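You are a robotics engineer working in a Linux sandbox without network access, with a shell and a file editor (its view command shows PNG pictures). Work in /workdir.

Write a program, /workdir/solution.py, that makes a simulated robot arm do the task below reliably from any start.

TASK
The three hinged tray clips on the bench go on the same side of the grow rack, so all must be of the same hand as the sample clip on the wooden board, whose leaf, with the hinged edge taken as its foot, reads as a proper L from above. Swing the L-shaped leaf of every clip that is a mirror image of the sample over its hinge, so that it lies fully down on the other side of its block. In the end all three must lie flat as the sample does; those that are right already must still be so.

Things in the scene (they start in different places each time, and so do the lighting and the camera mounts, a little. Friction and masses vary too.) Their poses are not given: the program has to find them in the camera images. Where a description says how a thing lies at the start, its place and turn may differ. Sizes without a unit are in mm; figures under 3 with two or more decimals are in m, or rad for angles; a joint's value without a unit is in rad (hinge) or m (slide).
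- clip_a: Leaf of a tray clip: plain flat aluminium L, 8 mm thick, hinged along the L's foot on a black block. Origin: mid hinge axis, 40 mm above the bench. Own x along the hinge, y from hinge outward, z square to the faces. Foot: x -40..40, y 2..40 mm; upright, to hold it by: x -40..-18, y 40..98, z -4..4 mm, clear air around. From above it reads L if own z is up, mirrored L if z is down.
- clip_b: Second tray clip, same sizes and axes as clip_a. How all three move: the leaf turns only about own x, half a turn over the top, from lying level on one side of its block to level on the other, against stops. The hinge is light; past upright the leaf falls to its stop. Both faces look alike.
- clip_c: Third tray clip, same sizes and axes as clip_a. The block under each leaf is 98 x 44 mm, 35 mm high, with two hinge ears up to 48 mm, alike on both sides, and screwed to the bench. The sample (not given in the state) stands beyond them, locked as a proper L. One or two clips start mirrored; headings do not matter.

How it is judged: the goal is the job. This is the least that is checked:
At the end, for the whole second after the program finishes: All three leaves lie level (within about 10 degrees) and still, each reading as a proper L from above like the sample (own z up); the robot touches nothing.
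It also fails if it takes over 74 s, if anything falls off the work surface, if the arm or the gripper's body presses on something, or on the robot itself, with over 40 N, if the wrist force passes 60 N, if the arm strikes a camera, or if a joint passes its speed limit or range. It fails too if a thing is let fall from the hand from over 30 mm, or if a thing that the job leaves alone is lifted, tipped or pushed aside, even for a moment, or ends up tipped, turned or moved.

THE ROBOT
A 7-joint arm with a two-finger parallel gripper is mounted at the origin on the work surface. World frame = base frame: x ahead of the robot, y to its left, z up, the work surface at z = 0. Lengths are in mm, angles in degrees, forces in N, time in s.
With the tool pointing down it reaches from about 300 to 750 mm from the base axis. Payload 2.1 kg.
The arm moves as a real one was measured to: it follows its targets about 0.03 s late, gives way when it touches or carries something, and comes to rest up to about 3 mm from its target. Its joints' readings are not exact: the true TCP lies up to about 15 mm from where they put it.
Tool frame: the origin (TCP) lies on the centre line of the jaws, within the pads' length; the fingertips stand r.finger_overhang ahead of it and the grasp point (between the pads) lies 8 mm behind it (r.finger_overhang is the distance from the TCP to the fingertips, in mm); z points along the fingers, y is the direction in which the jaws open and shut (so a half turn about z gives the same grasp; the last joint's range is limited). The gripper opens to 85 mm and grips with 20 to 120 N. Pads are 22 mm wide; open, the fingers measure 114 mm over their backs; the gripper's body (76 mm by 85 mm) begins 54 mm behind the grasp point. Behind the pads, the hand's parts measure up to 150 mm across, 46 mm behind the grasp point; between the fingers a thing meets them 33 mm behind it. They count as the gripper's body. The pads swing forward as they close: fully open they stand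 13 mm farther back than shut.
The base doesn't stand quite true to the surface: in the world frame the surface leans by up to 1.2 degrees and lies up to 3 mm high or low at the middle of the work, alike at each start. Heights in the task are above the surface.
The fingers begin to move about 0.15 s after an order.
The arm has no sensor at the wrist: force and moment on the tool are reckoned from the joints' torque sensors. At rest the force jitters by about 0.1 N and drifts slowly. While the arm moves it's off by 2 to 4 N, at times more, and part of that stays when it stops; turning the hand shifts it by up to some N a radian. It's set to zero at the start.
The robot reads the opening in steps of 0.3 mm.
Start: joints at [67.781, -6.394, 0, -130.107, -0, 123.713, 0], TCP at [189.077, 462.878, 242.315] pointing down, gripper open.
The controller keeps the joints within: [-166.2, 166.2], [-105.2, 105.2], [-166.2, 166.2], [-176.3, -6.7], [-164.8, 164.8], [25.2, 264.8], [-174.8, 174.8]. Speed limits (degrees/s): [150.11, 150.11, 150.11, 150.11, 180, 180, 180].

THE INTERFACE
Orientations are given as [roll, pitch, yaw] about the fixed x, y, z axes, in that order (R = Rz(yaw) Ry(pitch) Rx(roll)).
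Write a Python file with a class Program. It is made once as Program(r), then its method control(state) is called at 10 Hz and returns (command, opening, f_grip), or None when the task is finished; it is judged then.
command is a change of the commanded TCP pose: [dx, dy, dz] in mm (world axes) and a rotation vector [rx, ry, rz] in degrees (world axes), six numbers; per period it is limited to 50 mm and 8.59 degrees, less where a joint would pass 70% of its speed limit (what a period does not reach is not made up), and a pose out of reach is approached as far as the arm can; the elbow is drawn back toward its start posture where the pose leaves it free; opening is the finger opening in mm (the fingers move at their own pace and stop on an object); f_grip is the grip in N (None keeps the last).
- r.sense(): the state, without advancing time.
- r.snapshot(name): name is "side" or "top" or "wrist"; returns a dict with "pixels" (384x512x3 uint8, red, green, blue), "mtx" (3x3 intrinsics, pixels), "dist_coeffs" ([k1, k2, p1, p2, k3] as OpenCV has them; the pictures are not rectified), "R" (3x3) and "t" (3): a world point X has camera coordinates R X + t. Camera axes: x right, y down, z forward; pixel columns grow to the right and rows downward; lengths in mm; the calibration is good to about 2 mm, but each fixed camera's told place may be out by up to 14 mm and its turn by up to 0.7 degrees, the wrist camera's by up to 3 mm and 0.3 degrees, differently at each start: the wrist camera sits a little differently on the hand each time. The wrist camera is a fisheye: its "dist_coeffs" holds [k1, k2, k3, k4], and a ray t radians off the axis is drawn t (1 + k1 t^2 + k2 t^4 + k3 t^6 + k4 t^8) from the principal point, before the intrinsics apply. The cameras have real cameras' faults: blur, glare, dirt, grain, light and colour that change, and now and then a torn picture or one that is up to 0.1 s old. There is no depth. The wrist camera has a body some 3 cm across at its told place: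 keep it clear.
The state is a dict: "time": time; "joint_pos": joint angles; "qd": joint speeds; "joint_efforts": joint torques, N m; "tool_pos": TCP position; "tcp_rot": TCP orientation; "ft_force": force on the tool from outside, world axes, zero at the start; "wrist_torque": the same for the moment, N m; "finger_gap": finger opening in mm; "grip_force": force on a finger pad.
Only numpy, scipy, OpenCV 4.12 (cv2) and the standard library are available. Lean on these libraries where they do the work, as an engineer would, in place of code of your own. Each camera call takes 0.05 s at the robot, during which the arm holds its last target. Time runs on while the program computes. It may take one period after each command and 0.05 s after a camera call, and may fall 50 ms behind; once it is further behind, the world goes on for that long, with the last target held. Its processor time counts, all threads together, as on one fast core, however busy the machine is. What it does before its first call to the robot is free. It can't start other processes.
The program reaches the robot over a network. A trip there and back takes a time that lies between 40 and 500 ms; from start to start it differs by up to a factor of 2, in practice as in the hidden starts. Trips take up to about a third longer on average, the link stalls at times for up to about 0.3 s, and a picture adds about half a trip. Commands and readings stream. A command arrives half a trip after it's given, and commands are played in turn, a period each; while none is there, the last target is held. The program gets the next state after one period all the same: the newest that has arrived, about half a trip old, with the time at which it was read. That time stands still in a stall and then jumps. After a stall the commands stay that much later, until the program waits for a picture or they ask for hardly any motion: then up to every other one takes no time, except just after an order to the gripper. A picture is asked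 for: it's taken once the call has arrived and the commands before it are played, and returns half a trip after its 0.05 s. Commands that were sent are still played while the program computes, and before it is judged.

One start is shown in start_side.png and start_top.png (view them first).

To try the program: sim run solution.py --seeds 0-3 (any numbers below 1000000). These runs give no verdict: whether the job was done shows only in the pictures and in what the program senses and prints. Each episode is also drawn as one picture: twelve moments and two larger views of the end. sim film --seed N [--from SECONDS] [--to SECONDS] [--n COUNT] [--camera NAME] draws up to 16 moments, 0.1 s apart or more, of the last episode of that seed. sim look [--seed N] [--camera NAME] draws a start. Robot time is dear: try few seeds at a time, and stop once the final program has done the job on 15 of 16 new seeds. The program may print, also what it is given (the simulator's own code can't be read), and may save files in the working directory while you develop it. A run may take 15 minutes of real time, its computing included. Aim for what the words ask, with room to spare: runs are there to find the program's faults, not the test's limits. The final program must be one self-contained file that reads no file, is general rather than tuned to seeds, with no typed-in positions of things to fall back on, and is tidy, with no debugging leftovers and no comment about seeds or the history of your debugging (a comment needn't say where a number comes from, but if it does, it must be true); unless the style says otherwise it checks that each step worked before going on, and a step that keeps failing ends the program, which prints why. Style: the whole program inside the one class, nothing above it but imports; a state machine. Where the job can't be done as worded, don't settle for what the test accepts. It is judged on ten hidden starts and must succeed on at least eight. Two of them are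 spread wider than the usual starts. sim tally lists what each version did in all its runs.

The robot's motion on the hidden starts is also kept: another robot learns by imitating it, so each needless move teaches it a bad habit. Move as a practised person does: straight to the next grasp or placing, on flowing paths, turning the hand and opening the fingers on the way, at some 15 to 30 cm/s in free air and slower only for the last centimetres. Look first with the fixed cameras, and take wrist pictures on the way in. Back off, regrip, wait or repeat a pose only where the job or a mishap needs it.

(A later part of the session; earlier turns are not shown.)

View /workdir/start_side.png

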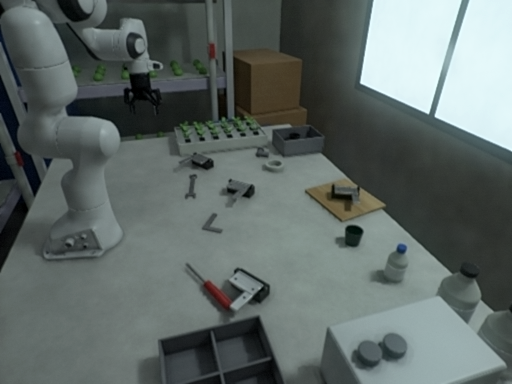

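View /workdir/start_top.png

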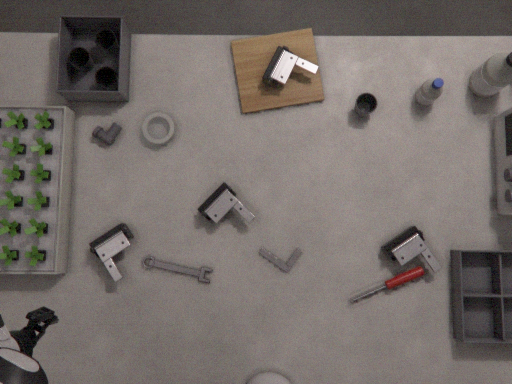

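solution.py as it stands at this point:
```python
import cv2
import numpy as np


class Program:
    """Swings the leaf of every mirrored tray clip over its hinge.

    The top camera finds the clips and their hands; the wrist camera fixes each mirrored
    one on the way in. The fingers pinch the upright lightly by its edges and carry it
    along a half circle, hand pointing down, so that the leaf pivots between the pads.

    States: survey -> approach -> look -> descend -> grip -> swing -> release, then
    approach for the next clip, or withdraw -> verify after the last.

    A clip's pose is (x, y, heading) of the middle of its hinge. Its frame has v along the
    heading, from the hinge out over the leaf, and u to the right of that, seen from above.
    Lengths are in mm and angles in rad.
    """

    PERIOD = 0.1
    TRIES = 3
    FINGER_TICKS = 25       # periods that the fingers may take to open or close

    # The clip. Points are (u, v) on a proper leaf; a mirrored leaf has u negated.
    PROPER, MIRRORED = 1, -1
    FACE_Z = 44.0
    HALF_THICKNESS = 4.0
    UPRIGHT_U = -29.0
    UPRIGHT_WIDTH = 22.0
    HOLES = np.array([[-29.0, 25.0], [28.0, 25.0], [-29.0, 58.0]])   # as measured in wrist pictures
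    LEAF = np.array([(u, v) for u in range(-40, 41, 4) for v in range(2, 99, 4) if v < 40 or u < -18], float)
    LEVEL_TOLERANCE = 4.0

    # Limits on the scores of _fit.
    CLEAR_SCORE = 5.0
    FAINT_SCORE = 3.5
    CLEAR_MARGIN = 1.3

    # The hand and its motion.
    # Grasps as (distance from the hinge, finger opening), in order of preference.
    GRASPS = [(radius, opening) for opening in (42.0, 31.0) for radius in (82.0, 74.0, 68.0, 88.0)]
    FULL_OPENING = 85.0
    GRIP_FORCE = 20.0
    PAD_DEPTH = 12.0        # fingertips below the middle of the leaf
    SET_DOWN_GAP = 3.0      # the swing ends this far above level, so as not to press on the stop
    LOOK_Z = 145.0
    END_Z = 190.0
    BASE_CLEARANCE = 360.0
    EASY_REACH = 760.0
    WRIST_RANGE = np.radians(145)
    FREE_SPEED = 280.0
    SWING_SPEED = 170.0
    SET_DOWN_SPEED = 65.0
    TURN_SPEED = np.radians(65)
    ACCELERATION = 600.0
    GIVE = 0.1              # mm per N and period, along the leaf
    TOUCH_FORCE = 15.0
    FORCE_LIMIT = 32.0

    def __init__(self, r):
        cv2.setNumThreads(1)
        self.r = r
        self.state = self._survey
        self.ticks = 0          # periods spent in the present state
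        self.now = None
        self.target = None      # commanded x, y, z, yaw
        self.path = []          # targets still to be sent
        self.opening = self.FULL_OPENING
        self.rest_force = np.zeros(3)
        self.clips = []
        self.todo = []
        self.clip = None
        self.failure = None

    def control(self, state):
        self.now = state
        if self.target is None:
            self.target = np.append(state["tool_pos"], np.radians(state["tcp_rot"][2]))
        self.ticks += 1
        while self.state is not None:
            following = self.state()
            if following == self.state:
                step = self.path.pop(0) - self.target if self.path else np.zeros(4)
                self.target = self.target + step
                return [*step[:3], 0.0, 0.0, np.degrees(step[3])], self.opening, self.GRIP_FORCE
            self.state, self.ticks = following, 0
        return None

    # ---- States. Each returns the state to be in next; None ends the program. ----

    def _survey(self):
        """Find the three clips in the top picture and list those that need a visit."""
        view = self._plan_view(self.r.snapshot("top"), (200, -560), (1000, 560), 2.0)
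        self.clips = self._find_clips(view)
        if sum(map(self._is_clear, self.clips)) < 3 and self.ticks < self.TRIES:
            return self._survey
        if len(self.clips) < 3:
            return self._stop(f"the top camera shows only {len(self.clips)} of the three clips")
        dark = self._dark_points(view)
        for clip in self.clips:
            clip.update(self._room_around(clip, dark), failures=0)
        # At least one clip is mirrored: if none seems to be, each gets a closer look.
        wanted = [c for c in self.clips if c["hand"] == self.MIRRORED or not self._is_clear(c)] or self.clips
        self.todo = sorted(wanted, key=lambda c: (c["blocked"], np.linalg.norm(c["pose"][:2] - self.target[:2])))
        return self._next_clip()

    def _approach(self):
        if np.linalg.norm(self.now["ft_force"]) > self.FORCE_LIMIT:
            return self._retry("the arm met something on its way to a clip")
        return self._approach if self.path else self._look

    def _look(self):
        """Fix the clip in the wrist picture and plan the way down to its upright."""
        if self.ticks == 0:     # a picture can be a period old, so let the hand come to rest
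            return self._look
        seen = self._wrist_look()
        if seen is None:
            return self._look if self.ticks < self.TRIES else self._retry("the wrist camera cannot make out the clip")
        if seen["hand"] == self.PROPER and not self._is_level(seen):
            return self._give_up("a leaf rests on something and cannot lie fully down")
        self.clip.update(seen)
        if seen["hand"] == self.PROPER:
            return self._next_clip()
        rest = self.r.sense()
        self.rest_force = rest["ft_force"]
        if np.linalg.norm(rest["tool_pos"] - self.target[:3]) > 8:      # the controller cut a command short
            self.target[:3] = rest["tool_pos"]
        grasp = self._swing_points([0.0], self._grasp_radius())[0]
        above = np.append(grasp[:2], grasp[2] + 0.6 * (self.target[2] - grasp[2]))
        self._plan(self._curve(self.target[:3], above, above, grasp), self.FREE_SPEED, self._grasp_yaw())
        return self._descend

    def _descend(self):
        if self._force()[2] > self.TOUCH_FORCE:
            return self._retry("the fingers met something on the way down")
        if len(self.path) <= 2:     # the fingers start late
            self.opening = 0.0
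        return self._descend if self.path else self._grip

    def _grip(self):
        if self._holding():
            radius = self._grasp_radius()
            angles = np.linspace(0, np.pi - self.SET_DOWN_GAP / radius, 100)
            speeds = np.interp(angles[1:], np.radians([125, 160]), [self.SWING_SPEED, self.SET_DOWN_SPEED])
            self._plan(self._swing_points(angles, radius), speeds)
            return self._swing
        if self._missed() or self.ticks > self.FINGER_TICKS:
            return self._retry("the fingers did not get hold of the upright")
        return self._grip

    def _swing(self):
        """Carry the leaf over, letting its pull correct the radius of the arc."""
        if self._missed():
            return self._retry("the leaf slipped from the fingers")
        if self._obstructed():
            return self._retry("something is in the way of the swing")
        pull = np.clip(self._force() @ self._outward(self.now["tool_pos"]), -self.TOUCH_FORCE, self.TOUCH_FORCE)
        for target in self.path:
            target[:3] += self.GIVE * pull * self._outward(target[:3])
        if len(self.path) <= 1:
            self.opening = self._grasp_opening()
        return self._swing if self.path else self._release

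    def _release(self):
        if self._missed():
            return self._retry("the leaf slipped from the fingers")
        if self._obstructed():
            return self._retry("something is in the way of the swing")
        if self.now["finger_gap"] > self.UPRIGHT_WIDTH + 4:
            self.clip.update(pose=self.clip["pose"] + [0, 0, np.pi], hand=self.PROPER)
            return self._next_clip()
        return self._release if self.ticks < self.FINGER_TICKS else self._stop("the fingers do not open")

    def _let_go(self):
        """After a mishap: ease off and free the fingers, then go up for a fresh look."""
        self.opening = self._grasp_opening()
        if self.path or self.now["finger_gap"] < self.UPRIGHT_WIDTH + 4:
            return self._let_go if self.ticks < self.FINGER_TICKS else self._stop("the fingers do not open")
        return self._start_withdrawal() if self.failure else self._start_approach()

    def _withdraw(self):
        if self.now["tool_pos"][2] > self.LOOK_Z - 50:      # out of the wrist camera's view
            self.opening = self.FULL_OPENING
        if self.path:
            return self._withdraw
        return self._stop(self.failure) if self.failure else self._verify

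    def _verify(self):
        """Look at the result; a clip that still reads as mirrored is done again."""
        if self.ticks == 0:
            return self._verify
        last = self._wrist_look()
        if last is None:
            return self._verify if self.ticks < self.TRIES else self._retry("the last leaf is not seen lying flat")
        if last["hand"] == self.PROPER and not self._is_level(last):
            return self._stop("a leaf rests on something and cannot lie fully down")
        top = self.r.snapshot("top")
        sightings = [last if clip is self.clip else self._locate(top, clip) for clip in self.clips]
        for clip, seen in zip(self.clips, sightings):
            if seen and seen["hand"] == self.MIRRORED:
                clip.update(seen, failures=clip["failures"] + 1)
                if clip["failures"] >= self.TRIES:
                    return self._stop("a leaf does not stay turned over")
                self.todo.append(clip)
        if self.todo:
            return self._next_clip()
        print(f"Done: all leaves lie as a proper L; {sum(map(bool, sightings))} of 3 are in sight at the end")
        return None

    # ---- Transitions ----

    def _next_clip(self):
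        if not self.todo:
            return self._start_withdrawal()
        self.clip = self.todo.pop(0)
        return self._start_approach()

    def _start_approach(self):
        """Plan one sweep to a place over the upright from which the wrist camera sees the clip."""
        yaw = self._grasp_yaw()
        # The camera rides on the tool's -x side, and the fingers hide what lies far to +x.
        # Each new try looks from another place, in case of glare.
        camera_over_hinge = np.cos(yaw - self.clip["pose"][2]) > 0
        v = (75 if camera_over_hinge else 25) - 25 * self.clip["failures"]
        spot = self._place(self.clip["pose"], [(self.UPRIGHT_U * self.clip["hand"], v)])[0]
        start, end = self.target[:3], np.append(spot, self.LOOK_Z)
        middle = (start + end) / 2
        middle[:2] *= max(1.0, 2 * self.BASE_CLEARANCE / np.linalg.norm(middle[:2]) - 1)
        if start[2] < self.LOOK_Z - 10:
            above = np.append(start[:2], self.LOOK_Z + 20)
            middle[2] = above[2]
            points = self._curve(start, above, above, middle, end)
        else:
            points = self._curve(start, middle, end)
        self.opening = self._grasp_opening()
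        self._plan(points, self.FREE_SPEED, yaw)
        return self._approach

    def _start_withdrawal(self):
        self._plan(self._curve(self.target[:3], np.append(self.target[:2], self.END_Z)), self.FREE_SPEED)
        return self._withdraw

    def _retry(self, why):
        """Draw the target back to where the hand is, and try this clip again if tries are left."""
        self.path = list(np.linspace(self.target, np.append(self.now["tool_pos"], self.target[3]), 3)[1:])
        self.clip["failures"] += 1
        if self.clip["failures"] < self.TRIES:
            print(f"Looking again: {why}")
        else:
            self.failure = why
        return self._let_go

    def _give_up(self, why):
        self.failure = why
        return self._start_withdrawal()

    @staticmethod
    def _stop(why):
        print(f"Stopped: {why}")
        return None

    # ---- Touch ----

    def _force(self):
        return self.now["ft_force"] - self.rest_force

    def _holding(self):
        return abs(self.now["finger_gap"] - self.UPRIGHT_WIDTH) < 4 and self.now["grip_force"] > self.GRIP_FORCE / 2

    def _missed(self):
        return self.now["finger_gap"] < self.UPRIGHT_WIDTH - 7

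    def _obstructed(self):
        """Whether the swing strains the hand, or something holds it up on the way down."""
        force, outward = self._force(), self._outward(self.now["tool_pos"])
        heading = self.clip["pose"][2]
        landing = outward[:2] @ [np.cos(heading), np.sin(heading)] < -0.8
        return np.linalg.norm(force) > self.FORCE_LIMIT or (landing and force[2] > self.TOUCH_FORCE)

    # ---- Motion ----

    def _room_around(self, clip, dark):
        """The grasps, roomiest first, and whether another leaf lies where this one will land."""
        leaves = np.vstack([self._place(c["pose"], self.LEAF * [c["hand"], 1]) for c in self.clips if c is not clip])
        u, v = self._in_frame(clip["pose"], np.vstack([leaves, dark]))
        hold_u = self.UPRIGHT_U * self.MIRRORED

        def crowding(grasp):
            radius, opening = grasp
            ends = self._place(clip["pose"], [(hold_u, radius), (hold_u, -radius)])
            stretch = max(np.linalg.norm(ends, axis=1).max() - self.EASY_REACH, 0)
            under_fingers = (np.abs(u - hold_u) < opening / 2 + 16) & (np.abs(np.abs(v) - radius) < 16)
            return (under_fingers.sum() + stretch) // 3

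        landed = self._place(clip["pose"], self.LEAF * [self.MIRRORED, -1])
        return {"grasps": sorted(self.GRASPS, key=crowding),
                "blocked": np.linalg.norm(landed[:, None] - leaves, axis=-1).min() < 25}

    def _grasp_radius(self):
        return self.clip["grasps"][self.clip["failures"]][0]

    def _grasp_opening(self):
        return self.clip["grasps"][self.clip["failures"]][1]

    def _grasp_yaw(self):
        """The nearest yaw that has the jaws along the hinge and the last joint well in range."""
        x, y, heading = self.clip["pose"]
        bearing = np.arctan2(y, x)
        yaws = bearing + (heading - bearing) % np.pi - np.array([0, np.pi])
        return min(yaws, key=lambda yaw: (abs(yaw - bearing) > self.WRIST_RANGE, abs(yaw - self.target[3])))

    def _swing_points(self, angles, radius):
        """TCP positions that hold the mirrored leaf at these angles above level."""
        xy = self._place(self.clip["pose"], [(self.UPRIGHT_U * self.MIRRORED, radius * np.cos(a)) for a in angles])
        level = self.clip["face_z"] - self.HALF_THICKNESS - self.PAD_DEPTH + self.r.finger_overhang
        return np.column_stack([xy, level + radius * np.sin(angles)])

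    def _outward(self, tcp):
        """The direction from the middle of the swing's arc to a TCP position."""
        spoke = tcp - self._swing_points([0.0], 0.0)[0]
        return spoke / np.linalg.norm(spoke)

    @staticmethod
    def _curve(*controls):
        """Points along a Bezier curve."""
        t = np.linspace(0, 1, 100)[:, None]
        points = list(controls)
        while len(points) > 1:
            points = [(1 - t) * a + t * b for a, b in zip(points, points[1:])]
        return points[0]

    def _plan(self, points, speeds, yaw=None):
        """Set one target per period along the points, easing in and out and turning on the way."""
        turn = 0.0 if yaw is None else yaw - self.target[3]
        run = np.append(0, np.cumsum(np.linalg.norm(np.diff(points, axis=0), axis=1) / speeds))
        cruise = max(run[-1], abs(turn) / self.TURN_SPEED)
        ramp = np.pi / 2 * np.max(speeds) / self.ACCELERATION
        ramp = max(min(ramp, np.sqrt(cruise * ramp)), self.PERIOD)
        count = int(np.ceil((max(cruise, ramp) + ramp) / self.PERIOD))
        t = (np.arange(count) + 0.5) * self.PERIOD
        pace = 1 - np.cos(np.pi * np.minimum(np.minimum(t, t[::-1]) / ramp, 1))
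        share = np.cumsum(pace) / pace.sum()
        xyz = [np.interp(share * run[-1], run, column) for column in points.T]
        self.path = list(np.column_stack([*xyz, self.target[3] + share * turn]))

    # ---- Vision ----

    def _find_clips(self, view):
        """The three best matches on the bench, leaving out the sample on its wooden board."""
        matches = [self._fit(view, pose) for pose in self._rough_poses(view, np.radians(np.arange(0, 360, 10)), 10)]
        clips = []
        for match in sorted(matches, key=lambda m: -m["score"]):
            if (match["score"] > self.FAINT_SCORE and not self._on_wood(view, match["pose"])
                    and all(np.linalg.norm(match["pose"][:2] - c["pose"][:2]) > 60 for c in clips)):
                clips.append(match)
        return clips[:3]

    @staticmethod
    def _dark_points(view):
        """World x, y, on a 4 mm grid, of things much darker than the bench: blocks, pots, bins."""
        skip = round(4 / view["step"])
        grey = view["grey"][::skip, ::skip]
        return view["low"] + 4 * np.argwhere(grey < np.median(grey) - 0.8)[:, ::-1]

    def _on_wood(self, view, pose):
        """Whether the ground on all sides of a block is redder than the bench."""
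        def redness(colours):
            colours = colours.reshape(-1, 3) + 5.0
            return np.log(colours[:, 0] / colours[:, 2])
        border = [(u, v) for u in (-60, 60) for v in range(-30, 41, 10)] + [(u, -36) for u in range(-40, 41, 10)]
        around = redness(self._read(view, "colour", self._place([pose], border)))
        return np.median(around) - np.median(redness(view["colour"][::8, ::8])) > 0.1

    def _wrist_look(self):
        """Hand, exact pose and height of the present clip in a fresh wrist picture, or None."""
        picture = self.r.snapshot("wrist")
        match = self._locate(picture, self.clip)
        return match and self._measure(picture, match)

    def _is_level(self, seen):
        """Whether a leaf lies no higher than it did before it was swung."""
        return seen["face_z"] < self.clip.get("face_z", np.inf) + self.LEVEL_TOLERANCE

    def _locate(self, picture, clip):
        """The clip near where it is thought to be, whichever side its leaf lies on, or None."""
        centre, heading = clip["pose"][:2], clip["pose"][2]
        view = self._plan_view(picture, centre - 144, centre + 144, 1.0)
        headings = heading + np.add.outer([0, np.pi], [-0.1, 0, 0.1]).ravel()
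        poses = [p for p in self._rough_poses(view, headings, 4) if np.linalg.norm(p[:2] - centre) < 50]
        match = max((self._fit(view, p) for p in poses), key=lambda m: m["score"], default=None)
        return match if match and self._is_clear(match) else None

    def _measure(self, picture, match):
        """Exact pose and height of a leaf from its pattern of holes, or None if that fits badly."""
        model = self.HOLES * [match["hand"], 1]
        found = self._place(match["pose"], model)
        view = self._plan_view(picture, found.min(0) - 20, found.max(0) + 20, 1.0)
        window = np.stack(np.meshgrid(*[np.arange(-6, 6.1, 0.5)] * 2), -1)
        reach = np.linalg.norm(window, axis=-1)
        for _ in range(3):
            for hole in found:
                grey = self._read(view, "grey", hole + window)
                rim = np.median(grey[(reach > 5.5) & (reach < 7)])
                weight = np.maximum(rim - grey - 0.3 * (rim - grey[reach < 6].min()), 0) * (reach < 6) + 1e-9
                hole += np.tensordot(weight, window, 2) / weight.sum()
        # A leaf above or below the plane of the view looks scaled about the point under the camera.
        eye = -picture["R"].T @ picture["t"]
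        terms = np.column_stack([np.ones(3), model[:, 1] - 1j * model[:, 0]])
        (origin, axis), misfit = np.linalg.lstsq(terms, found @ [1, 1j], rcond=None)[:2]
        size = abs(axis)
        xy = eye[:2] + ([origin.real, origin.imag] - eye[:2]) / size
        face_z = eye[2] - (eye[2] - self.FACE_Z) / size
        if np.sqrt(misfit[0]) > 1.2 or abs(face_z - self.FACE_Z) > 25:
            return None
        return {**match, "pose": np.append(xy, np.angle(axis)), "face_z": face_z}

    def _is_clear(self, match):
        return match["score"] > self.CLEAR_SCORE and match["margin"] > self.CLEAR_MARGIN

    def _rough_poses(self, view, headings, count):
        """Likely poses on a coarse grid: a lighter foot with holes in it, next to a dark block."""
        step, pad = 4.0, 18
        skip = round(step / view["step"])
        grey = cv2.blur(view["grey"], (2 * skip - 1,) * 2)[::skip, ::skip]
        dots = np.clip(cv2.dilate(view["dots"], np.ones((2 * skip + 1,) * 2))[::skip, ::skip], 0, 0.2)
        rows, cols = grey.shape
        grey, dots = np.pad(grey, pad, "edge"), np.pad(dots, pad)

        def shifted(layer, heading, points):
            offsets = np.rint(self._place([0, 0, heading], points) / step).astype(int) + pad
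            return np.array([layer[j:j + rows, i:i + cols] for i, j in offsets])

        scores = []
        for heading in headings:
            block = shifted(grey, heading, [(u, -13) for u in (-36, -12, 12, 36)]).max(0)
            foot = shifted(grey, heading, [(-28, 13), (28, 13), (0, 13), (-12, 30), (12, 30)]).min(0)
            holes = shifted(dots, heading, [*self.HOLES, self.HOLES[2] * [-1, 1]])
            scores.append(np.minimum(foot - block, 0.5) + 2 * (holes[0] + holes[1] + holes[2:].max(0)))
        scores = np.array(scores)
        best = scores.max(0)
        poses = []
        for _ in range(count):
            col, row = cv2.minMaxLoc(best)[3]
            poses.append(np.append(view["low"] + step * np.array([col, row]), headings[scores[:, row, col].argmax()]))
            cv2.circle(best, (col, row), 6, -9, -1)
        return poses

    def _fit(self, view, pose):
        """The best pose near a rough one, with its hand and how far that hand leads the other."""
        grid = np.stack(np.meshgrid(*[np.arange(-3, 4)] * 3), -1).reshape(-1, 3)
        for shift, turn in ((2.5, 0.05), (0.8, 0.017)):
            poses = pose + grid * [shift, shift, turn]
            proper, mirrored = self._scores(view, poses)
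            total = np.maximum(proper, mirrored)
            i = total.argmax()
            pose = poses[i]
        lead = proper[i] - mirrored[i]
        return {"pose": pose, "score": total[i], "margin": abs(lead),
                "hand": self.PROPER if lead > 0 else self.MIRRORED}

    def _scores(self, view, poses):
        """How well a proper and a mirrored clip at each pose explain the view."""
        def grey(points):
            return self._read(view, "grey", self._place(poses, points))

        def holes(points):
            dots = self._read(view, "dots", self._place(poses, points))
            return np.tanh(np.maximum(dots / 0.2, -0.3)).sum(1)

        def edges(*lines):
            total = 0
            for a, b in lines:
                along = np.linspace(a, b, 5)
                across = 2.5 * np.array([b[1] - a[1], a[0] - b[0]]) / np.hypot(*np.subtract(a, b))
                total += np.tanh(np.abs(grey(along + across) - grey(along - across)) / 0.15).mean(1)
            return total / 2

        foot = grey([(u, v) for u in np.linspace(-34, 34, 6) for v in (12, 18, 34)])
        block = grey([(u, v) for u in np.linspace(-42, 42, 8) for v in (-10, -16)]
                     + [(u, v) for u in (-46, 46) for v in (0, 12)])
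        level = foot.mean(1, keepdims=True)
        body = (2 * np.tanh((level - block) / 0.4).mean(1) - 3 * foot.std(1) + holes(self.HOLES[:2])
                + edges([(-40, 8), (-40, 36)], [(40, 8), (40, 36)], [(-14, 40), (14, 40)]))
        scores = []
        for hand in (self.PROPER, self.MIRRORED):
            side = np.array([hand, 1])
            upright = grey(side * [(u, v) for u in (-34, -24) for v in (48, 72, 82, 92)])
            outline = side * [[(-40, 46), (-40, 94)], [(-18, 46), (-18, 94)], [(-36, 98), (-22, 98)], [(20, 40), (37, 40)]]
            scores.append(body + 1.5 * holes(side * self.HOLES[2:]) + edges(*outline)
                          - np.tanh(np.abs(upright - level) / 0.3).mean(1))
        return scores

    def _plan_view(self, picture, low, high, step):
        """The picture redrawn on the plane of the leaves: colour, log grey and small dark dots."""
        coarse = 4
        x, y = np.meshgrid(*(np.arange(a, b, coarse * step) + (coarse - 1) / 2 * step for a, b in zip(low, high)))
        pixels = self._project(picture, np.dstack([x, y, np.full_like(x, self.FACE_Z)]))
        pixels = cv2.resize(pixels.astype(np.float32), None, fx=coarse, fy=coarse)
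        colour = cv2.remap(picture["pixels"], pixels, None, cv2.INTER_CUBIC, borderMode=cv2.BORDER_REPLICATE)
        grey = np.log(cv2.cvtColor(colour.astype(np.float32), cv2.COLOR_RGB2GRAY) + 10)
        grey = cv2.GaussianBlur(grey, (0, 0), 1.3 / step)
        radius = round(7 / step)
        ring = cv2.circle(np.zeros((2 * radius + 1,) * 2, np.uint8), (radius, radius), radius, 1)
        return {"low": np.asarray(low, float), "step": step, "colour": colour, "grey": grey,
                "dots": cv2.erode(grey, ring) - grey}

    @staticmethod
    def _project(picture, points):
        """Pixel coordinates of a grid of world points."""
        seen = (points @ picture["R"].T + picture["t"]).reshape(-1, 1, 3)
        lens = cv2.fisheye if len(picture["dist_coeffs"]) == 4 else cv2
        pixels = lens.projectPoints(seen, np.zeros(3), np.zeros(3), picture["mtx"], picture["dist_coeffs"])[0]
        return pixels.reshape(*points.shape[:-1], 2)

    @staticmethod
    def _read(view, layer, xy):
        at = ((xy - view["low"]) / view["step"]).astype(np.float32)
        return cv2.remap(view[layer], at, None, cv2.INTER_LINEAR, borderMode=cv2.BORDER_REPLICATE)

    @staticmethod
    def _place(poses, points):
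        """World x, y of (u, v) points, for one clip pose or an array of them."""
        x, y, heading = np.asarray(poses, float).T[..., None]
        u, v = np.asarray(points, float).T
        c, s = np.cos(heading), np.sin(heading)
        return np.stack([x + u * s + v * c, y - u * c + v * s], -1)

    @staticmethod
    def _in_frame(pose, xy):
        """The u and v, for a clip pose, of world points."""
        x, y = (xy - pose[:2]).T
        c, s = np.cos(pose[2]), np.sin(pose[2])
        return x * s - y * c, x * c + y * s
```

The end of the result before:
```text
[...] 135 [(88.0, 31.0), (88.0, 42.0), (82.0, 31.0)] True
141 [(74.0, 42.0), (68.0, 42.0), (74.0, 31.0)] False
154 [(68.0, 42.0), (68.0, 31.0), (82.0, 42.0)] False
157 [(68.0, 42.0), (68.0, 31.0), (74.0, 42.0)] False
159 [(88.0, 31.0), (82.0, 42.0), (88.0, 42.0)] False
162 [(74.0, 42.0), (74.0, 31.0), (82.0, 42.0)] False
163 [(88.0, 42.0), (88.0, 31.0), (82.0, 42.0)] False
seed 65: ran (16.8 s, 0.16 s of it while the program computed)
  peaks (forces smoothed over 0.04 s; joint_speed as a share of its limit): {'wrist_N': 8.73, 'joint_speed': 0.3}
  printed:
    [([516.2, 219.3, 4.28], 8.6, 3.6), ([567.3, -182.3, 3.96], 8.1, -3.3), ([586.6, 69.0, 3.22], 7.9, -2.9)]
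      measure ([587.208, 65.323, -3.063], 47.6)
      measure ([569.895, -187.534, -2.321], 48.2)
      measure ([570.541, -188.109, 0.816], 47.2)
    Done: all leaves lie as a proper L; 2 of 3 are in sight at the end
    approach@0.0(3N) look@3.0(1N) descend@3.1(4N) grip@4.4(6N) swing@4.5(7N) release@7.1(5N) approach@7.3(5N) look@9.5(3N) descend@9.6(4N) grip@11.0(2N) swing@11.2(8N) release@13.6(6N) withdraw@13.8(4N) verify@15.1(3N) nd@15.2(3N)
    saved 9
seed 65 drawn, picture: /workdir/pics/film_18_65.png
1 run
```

```bash
cd /workdir; python3 - <<'E'
s=open('solution.py').read()
def rep(a,b,n=1):
    global s
    assert s.count(a)==n,(a,s.count(a))
    s=s.replace(a,b)
rep('''    def _grasp_radius(self):
        return self.clip["grasps"][self.clip["failures"]][0]

    def _grasp_opening(self):
        return self.clip["grasps"][self.clip["failures"]][1]

''','')
rep('''        self.opening = self._grasp_opening()
        self._plan(points''','''        self.radius, self.grasp_opening = self.clip["grasps"][self.clip["failures"]]
        self._plan(points''')
rep("self._grasp_opening()","self.grasp_opening",2)
rep('''            radius = self._grasp_radius()
            angles = np.linspace(0, np.pi - self.SET_DOWN_GAP / radius, 100)''','''            angles = np.linspace(0, np.pi - self.SET_DOWN_GAP / self.radius, 100)''')
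rep("self._swing_points(angles, radius), speeds","self._swing_points(angles, self.radius), speeds")
rep("self._grasp_radius()","self.radius")
rep('''        self.failure = None
''','''        self.radius, self.grasp_opening = self.GRASPS[0]
        self.failure = None
''')
rep('''on its way to a clip")
''','''on its way to a clip")
        if self.now["tool_pos"][2] > self.CLEAR_Z:
            self.opening = self.grasp_opening
''')
rep("self.LOOK_Z - 50:      # out of the wrist camera's view","self.CLEAR_Z:      # spread the fingers out of the wrist camera's view")
rep("    LOOK_Z = 145.0\n","    CLEAR_Z = 95.0\n    LOOK_Z = 145.0\n")
rep('''    approach for the next clip, or withdraw -> verify after the last.
''','''    approach for the next clip, or withdraw -> verify after the last. A mishap leads to
    let_go and a new approach; the third one at the same clip ends the program.
''')
rep("    LEVEL_TOLERANCE = 4.0\n","    LEVEL_TOLERANCE = 4.0   # rise of the holes that counts as a propped leaf\n")
rep("    # Grasps as (distance from the hinge, finger opening), in order of preference.\n","    # A grasp is (distance from the hinge, finger opening); they are listed by preference.\n")
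open('solution.py','w').write(s)
E
sed -n 1,310p solution.py; awk 'length>120' solution.py
```

```bash
cd /workdir; sim run solution.py --seeds 1000 | tee o.txt; grep -q "1000: ran" o.txt && sim run solution.py --seeds 1001-1007
```

```text
import cv2
import numpy as np


class Program:
    """Swings the leaf of every mirrored tray clip over its hinge.

    The top camera finds the clips and their hands; the wrist camera fixes each mirrored
    one on the way in. The fingers pinch the upright lightly by its edges and carry it
    along a half circle, hand pointing down, so that the leaf pivots between the pads.

    States: survey -> approach -> look -> descend -> grip -> swing -> release, then
    approach for the next clip, or withdraw -> verify after the last. A mishap leads to
    let_go and a new approach; the third one at the same clip ends the program.

    A clip's pose is (x, y, heading) of the middle of its hinge. Its frame has v along the
    heading, from the hinge out over the leaf, and u to the right of that, seen from above.
    Lengths are in mm and angles in rad.
    """

    PERIOD = 0.1
    TRIES = 3
    FINGER_TICKS = 25       # periods that the fingers may take to open or close

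    # The clip. Points are (u, v) on a proper leaf; a mirrored leaf has u negated.
    PROPER, MIRRORED = 1, -1
    FACE_Z = 44.0
    HALF_THICKNESS = 4.0
    UPRIGHT_U = -29.0
    UPRIGHT_WIDTH = 22.0
    HOLES = np.array([[-29.0, 25.0], [28.0, 25.0], [-29.0, 58.0]])   # as measured in wrist pictures
    LEAF = np.array([(u, v) for u in range(-40, 41, 4) for v in range(2, 99, 4) if v < 40 or u < -18], float)
    LEVEL_TOLERANCE = 4.0   # rise of the holes that counts as a propped leaf

    # Limits on the scores of _fit.
    CLEAR_SCORE = 5.0
    FAINT_SCORE = 3.5
    CLEAR_MARGIN = 1.3

    # The hand and its motion.
    # A grasp is (distance from the hinge, finger opening); they are listed by preference.
    GRASPS = [(radius, opening) for opening in (42.0, 31.0) for radius in (82.0, 74.0, 68.0, 88.0)]
    FULL_OPENING = 85.0
    GRIP_FORCE = 20.0
    PAD_DEPTH = 12.0        # fingertips below the middle of the leaf
    SET_DOWN_GAP = 3.0      # the swing ends this far above level, so as not to press on the stop
    CLEAR_Z = 95.0
    LOOK_Z = 145.0
    END_Z = 190.0
    BASE_CLEARANCE = 360.0
    EASY_REACH = 760.0
    WRIST_RANGE = np.radians(145)
    FREE_SPEED = 280.0
    SWING_SPEED = 170.0
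    SET_DOWN_SPEED = 65.0
    TURN_SPEED = np.radians(65)
    ACCELERATION = 600.0
    GIVE = 0.1              # mm per N and period, along the leaf
    TOUCH_FORCE = 15.0
    FORCE_LIMIT = 32.0

    def __init__(self, r):
        cv2.setNumThreads(1)
        self.r = r
        self.state = self._survey
        self.ticks = 0          # periods spent in the present state
        self.now = None
        self.target = None      # commanded x, y, z, yaw
        self.path = []          # targets still to be sent
        self.opening = self.FULL_OPENING
        self.rest_force = np.zeros(3)
        self.clips = []
        self.todo = []
        self.clip = None
        self.radius, self.grasp_opening = self.GRASPS[0]
        self.failure = None

    def control(self, state):
        self.now = state
        if self.target is None:
            self.target = np.append(state["tool_pos"], np.radians(state["tcp_rot"][2]))
        self.ticks += 1
        while self.state is not None:
            following = self.state()
            if following == self.state:
                step = self.path.pop(0) - self.target if self.path else np.zeros(4)
                self.target = self.target + step
                return [*step[:3], 0.0, 0.0, np.degrees(step[3])], self.opening, self.GRIP_FORCE
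            self.state, self.ticks = following, 0
        return None

    # ---- States. Each returns the state to be in next; None ends the program. ----

    def _survey(self):
        """Find the three clips in the top picture and list those that need a visit."""
        view = self._plan_view(self.r.snapshot("top"), (200, -560), (1000, 560), 2.0)
        self.clips = self._find_clips(view)
        if sum(map(self._is_clear, self.clips)) < 3 and self.ticks < self.TRIES:
            return self._survey
        if len(self.clips) < 3:
            return self._stop(f"the top camera shows only {len(self.clips)} of the three clips")
        dark = self._dark_points(view)
        for clip in self.clips:
            clip.update(self._room_around(clip, dark), failures=0)
        # At least one clip is mirrored: if none seems to be, each gets a closer look.
        wanted = [c for c in self.clips if c["hand"] == self.MIRRORED or not self._is_clear(c)] or self.clips
        self.todo = sorted(wanted, key=lambda c: (c["blocked"], np.linalg.norm(c["pose"][:2] - self.target[:2])))
        return self._next_clip()

    def _approach(self):
        if np.linalg.norm(self.now["ft_force"]) > self.FORCE_LIMIT:
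            return self._retry("the arm met something on its way to a clip")
        if self.now["tool_pos"][2] > self.CLEAR_Z:
            self.opening = self.grasp_opening
        return self._approach if self.path else self._look

    def _look(self):
        """Fix the clip in the wrist picture and plan the way down to its upright."""
        if self.ticks == 0:     # a picture can be a period old, so let the hand come to rest
            return self._look
        seen = self._wrist_look()
        if seen is None:
            return self._look if self.ticks < self.TRIES else self._retry("the wrist camera cannot make out the clip")
        if seen["hand"] == self.PROPER and not self._is_level(seen):
            return self._give_up("a leaf rests on something and cannot lie fully down")
        self.clip.update(seen)
        if seen["hand"] == self.PROPER:
            return self._next_clip()
        rest = self.r.sense()
        self.rest_force = rest["ft_force"]
        if np.linalg.norm(rest["tool_pos"] - self.target[:3]) > 8:      # the controller cut a command short
            self.target[:3] = rest["tool_pos"]
        grasp = self._swing_points([0.0], self.radius)[0]
        above = np.append(grasp[:2], grasp[2] + 0.6 * (self.target[2] - grasp[2]))
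        self._plan(self._curve(self.target[:3], above, above, grasp), self.FREE_SPEED, self._grasp_yaw())
        return self._descend

    def _descend(self):
        if self._force()[2] > self.TOUCH_FORCE:
            return self._retry("the fingers met something on the way down")
        if len(self.path) <= 2:     # the fingers start late
            self.opening = 0.0
        return self._descend if self.path else self._grip

    def _grip(self):
        if self._holding():
            angles = np.linspace(0, np.pi - self.SET_DOWN_GAP / self.radius, 100)
            speeds = np.interp(angles[1:], np.radians([125, 160]), [self.SWING_SPEED, self.SET_DOWN_SPEED])
            self._plan(self._swing_points(angles, self.radius), speeds)
            return self._swing
        if self._missed() or self.ticks > self.FINGER_TICKS:
            return self._retry("the fingers did not get hold of the upright")
        return self._grip

    def _swing(self):
        """Carry the leaf over, letting its pull correct the radius of the arc."""
        if self._missed():
            return self._retry("the leaf slipped from the fingers")
        if self._obstructed():
            return self._retry("something is in the way of the swing")
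        pull = np.clip(self._force() @ self._outward(self.now["tool_pos"]), -self.TOUCH_FORCE, self.TOUCH_FORCE)
        for target in self.path:
            target[:3] += self.GIVE * pull * self._outward(target[:3])
        if len(self.path) <= 1:
            self.opening = self.grasp_opening
        return self._swing if self.path else self._release

    def _release(self):
        if self._missed():
            return self._retry("the leaf slipped from the fingers")
        if self._obstructed():
            return self._retry("something is in the way of the swing")
        if self.now["finger_gap"] > self.UPRIGHT_WIDTH + 4:
            self.clip.update(pose=self.clip["pose"] + [0, 0, np.pi], hand=self.PROPER)
            return self._next_clip()
        return self._release if self.ticks < self.FINGER_TICKS else self._stop("the fingers do not open")

    def _let_go(self):
        """After a mishap: ease off and free the fingers, then go up for a fresh look."""
        self.opening = self.grasp_opening
        if self.path or self.now["finger_gap"] < self.UPRIGHT_WIDTH + 4:
            return self._let_go if self.ticks < self.FINGER_TICKS else self._stop("the fingers do not open")
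        return self._start_withdrawal() if self.failure else self._start_approach()

    def _withdraw(self):
        if self.now["tool_pos"][2] > self.CLEAR_Z:      # spread the fingers out of the wrist camera's view
            self.opening = self.FULL_OPENING
        if self.path:
            return self._withdraw
        return self._stop(self.failure) if self.failure else self._verify

    def _verify(self):
        """Look at the result; a clip that still reads as mirrored is done again."""
        if self.ticks == 0:
            return self._verify
        last = self._wrist_look()
        if last is None:
            return self._verify if self.ticks < self.TRIES else self._retry("the last leaf is not seen lying flat")
        if last["hand"] == self.PROPER and not self._is_level(last):
            return self._stop("a leaf rests on something and cannot lie fully down")
        top = self.r.snapshot("top")
        sightings = [last if clip is self.clip else self._locate(top, clip) for clip in self.clips]
        for clip, seen in zip(self.clips, sightings):
            if seen and seen["hand"] == self.MIRRORED:
                clip.update(seen, failures=clip["failures"] + 1)
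                if clip["failures"] >= self.TRIES:
                    return self._stop("a leaf does not stay turned over")
                self.todo.append(clip)
        if self.todo:
            return self._next_clip()
        print(f"Done: all leaves lie as a proper L; {sum(map(bool, sightings))} of 3 are in sight at the end")
        return None

    # ---- Transitions ----

    def _next_clip(self):
        if not self.todo:
            return self._start_withdrawal()
        self.clip = self.todo.pop(0)
        return self._start_approach()

    def _start_approach(self):
        """Plan one sweep to a place over the upright from which the wrist camera sees the clip."""
        yaw = self._grasp_yaw()
        # The camera rides on the tool's -x side, and the fingers hide what lies far to +x.
        # Each new try looks from another place, in case of glare.
        camera_over_hinge = np.cos(yaw - self.clip["pose"][2]) > 0
        v = (75 if camera_over_hinge else 25) - 25 * self.clip["failures"]
        spot = self._place(self.clip["pose"], [(self.UPRIGHT_U * self.clip["hand"], v)])[0]
        start, end = self.target[:3], np.append(spot, self.LOOK_Z)
        middle = (start + end) / 2
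        middle[:2] *= max(1.0, 2 * self.BASE_CLEARANCE / np.linalg.norm(middle[:2]) - 1)
        if start[2] < self.LOOK_Z - 10:
            above = np.append(start[:2], self.LOOK_Z + 20)
            middle[2] = above[2]
            points = self._curve(start, above, above, middle, end)
        else:
            points = self._curve(start, middle, end)
        self.radius, self.grasp_opening = self.clip["grasps"][self.clip["failures"]]
        self._plan(points, self.FREE_SPEED, yaw)
        return self._approach

    def _start_withdrawal(self):
        self._plan(self._curve(self.target[:3], np.append(self.target[:2], self.END_Z)), self.FREE_SPEED)
        return self._withdraw

    def _retry(self, why):
        """Draw the target back to where the hand is, and try this clip again if tries are left."""
        self.path = list(np.linspace(self.target, np.append(self.now["tool_pos"], self.target[3]), 3)[1:])
        self.clip["failures"] += 1
        if self.clip["failures"] < self.TRIES:
            print(f"Looking again: {why}")
        else:
            self.failure = why
        return self._let_go

    def _give_up(self, why):
        self.failure = why
        return self._start_withdrawal()

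    @staticmethod
    def _stop(why):
        print(f"Stopped: {why}")
        return None

    # ---- Touch ----

    def _force(self):
        return self.now["ft_force"] - self.rest_force

    def _holding(self):
        return abs(self.now["finger_gap"] - self.UPRIGHT_WIDTH) < 4 and self.now["grip_force"] > self.GRIP_FORCE / 2

    def _missed(self):
        return self.now["finger_gap"] < self.UPRIGHT_WIDTH - 7

    def _obstructed(self):
        """Whether the swing strains the hand, or something holds it up on the way down."""
        force, outward = self._force(), self._outward(self.now["tool_pos"])
        heading = self.clip["pose"][2]
        landing = outward[:2] @ [np.cos(heading), np.sin(heading)] < -0.8
        return np.linalg.norm(force) > self.FORCE_LIMIT or (landing and force[2] > self.TOUCH_FORCE)

    # ---- Motion ----

    def _room_around(self, clip, dark):
        """The grasps, roomiest first, and whether another leaf lies where this one will land."""
        leaves = np.vstack([self._place(c["pose"], self.LEAF * [c["hand"], 1]) for c in self.clips if c is not clip])
        u, v = self._in_frame(clip["pose"], np.vstack([leaves, dark]))
        hold_u = self.UPRIGHT_U * self.MIRRORED

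        def crowding(grasp):
            radius, opening = grasp
            ends = self._place(clip["pose"], [(hold_u, radius), (hold_u, -radius)])
            stretch = max(np.linalg.norm(ends, axis=1).max() - self.EASY_REACH, 0)
            under_fingers = (np.abs(u - hold_u) < opening / 2 + 16) & (np.abs(np.abs(v) - radius) < 16)
            return (under_fingers.sum() + stretch) // 3

        landed = self._place(clip["pose"], self.LEAF * [self.MIRRORED, -1])
        return {"grasps": sorted(self.GRASPS, key=crowding),
                "blocked": np.linalg.norm(landed[:, None] - leaves, axis=-1).min() < 25}

    def _grasp_yaw(self):
        """The nearest yaw that has the jaws along the hinge and the last joint well in range."""
        x, y, heading = self.clip["pose"]
        bearing = np.arctan2(y, x)
        yaws = bearing + (heading - bearing) % np.pi - np.array([0, np.pi])
        return min(yaws, key=lambda yaw: (abs(yaw - bearing) > self.WRIST_RANGE, abs(yaw - self.target[3])))

    def _swing_points(self, angles, radius):
            outline = side * [[(-40, 46), (-40, 94)], [(-18, 46), (-18, 94)], [(-36, 98), (-22, 98)], [(20, 40), (37, 40)]]
```

```text
seed 1000: ran (11.87 s, 0.6 s of it while the program computed)
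  peaks (forces smoothed over 0.04 s; joint_speed as a share of its limit): {'wrist_N': 7.65, 'joint_speed': 0.28}
  printed:
    Done: all leaves lie as a proper L; 3 of 3 are in sight at the end
seed 1000 drawn, picture: /workdir/pics/film_19_1000.png
1 run
seed 1001: ran (10.8 s, 0.45 s of it while the program computed)
  peaks (forces smoothed over 0.04 s; joint_speed as a share of its limit): {'wrist_N': 8.82, 'joint_speed': 0.22}
  printed:
    Done: all leaves lie as a proper L; 2 of 3 are in sight at the end
seed 1002: ran (11.57 s, 0.38 s of it while the program computed)
  peaks (forces smoothed over 0.04 s; joint_speed as a share of its limit): {'wrist_N': 7.25, 'joint_speed': 0.31}
  printed:
    Done: all leaves lie as a proper L; 3 of 3 are in sight at the end
seed 1003: ran (9.88 s, 0.33 s of it while the program computed)
  peaks (forces smoothed over 0.04 s; joint_speed as a share of its limit): {'wrist_N': 8.11, 'joint_speed': 0.48}
  printed:
    Done: all leaves lie as a proper L; 3 of 3 are in sight at the end
seed 1004: ran (17.6 s, 0.29 s of it while the program computed)
  peaks (forces smoothed over 0.04 s; joint_speed as a share of its limit): {'wrist_N': 8.84, 'joint_speed': 0.26}
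  printed:
    Done: all leaves lie as a proper L; 3 of 3 are in sight at the end
seed 1005: ran (17.75 s, 0.31 s of it while the program computed)
  peaks (forces smoothed over 0.04 s; joint_speed as a share of its limit): {'wrist_N': 14.42, 'joint_speed': 0.27}
  printed:
    Done: all leaves lie as a proper L; 3 of 3 are in sight at the end
seed 1006: ran (9.24 s)
  peaks (forces smoothed over 0.04 s; joint_speed as a share of its limit): {'wrist_N': 11.57, 'joint_speed': 0.25}
  printed:
    Done: all leaves lie as a proper L; 3 of 3 are in sight at the end
seed 1007: ran (16.56 s, 0.08 s of it while the program computed)
  peaks (forces smoothed over 0.04 s; joint_speed as a share of its limit): {'wrist_N': 8.64, 'joint_speed': 0.26}
  printed:
    Done: all leaves lie as a proper L; 3 of 3 are in sight at the end
seed 1001 drawn, picture: /workdir/pics/film_26_1001.png
seed 1002 drawn, picture: /workdir/pics/film_26_1002.png
seed 1003 drawn, picture: /workdir/pics/film_26_1003.png
seed 1004 drawn, picture: /workdir/pics/film_26_1004.png
seed 1005 drawn, picture: /workdir/pics/film_26_1005.png
seed 1006 drawn, picture: /workdir/pics/film_26_1006.png
seed 1007 drawn, picture: /workdir/pics/film_26_1007.png
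7 run
```

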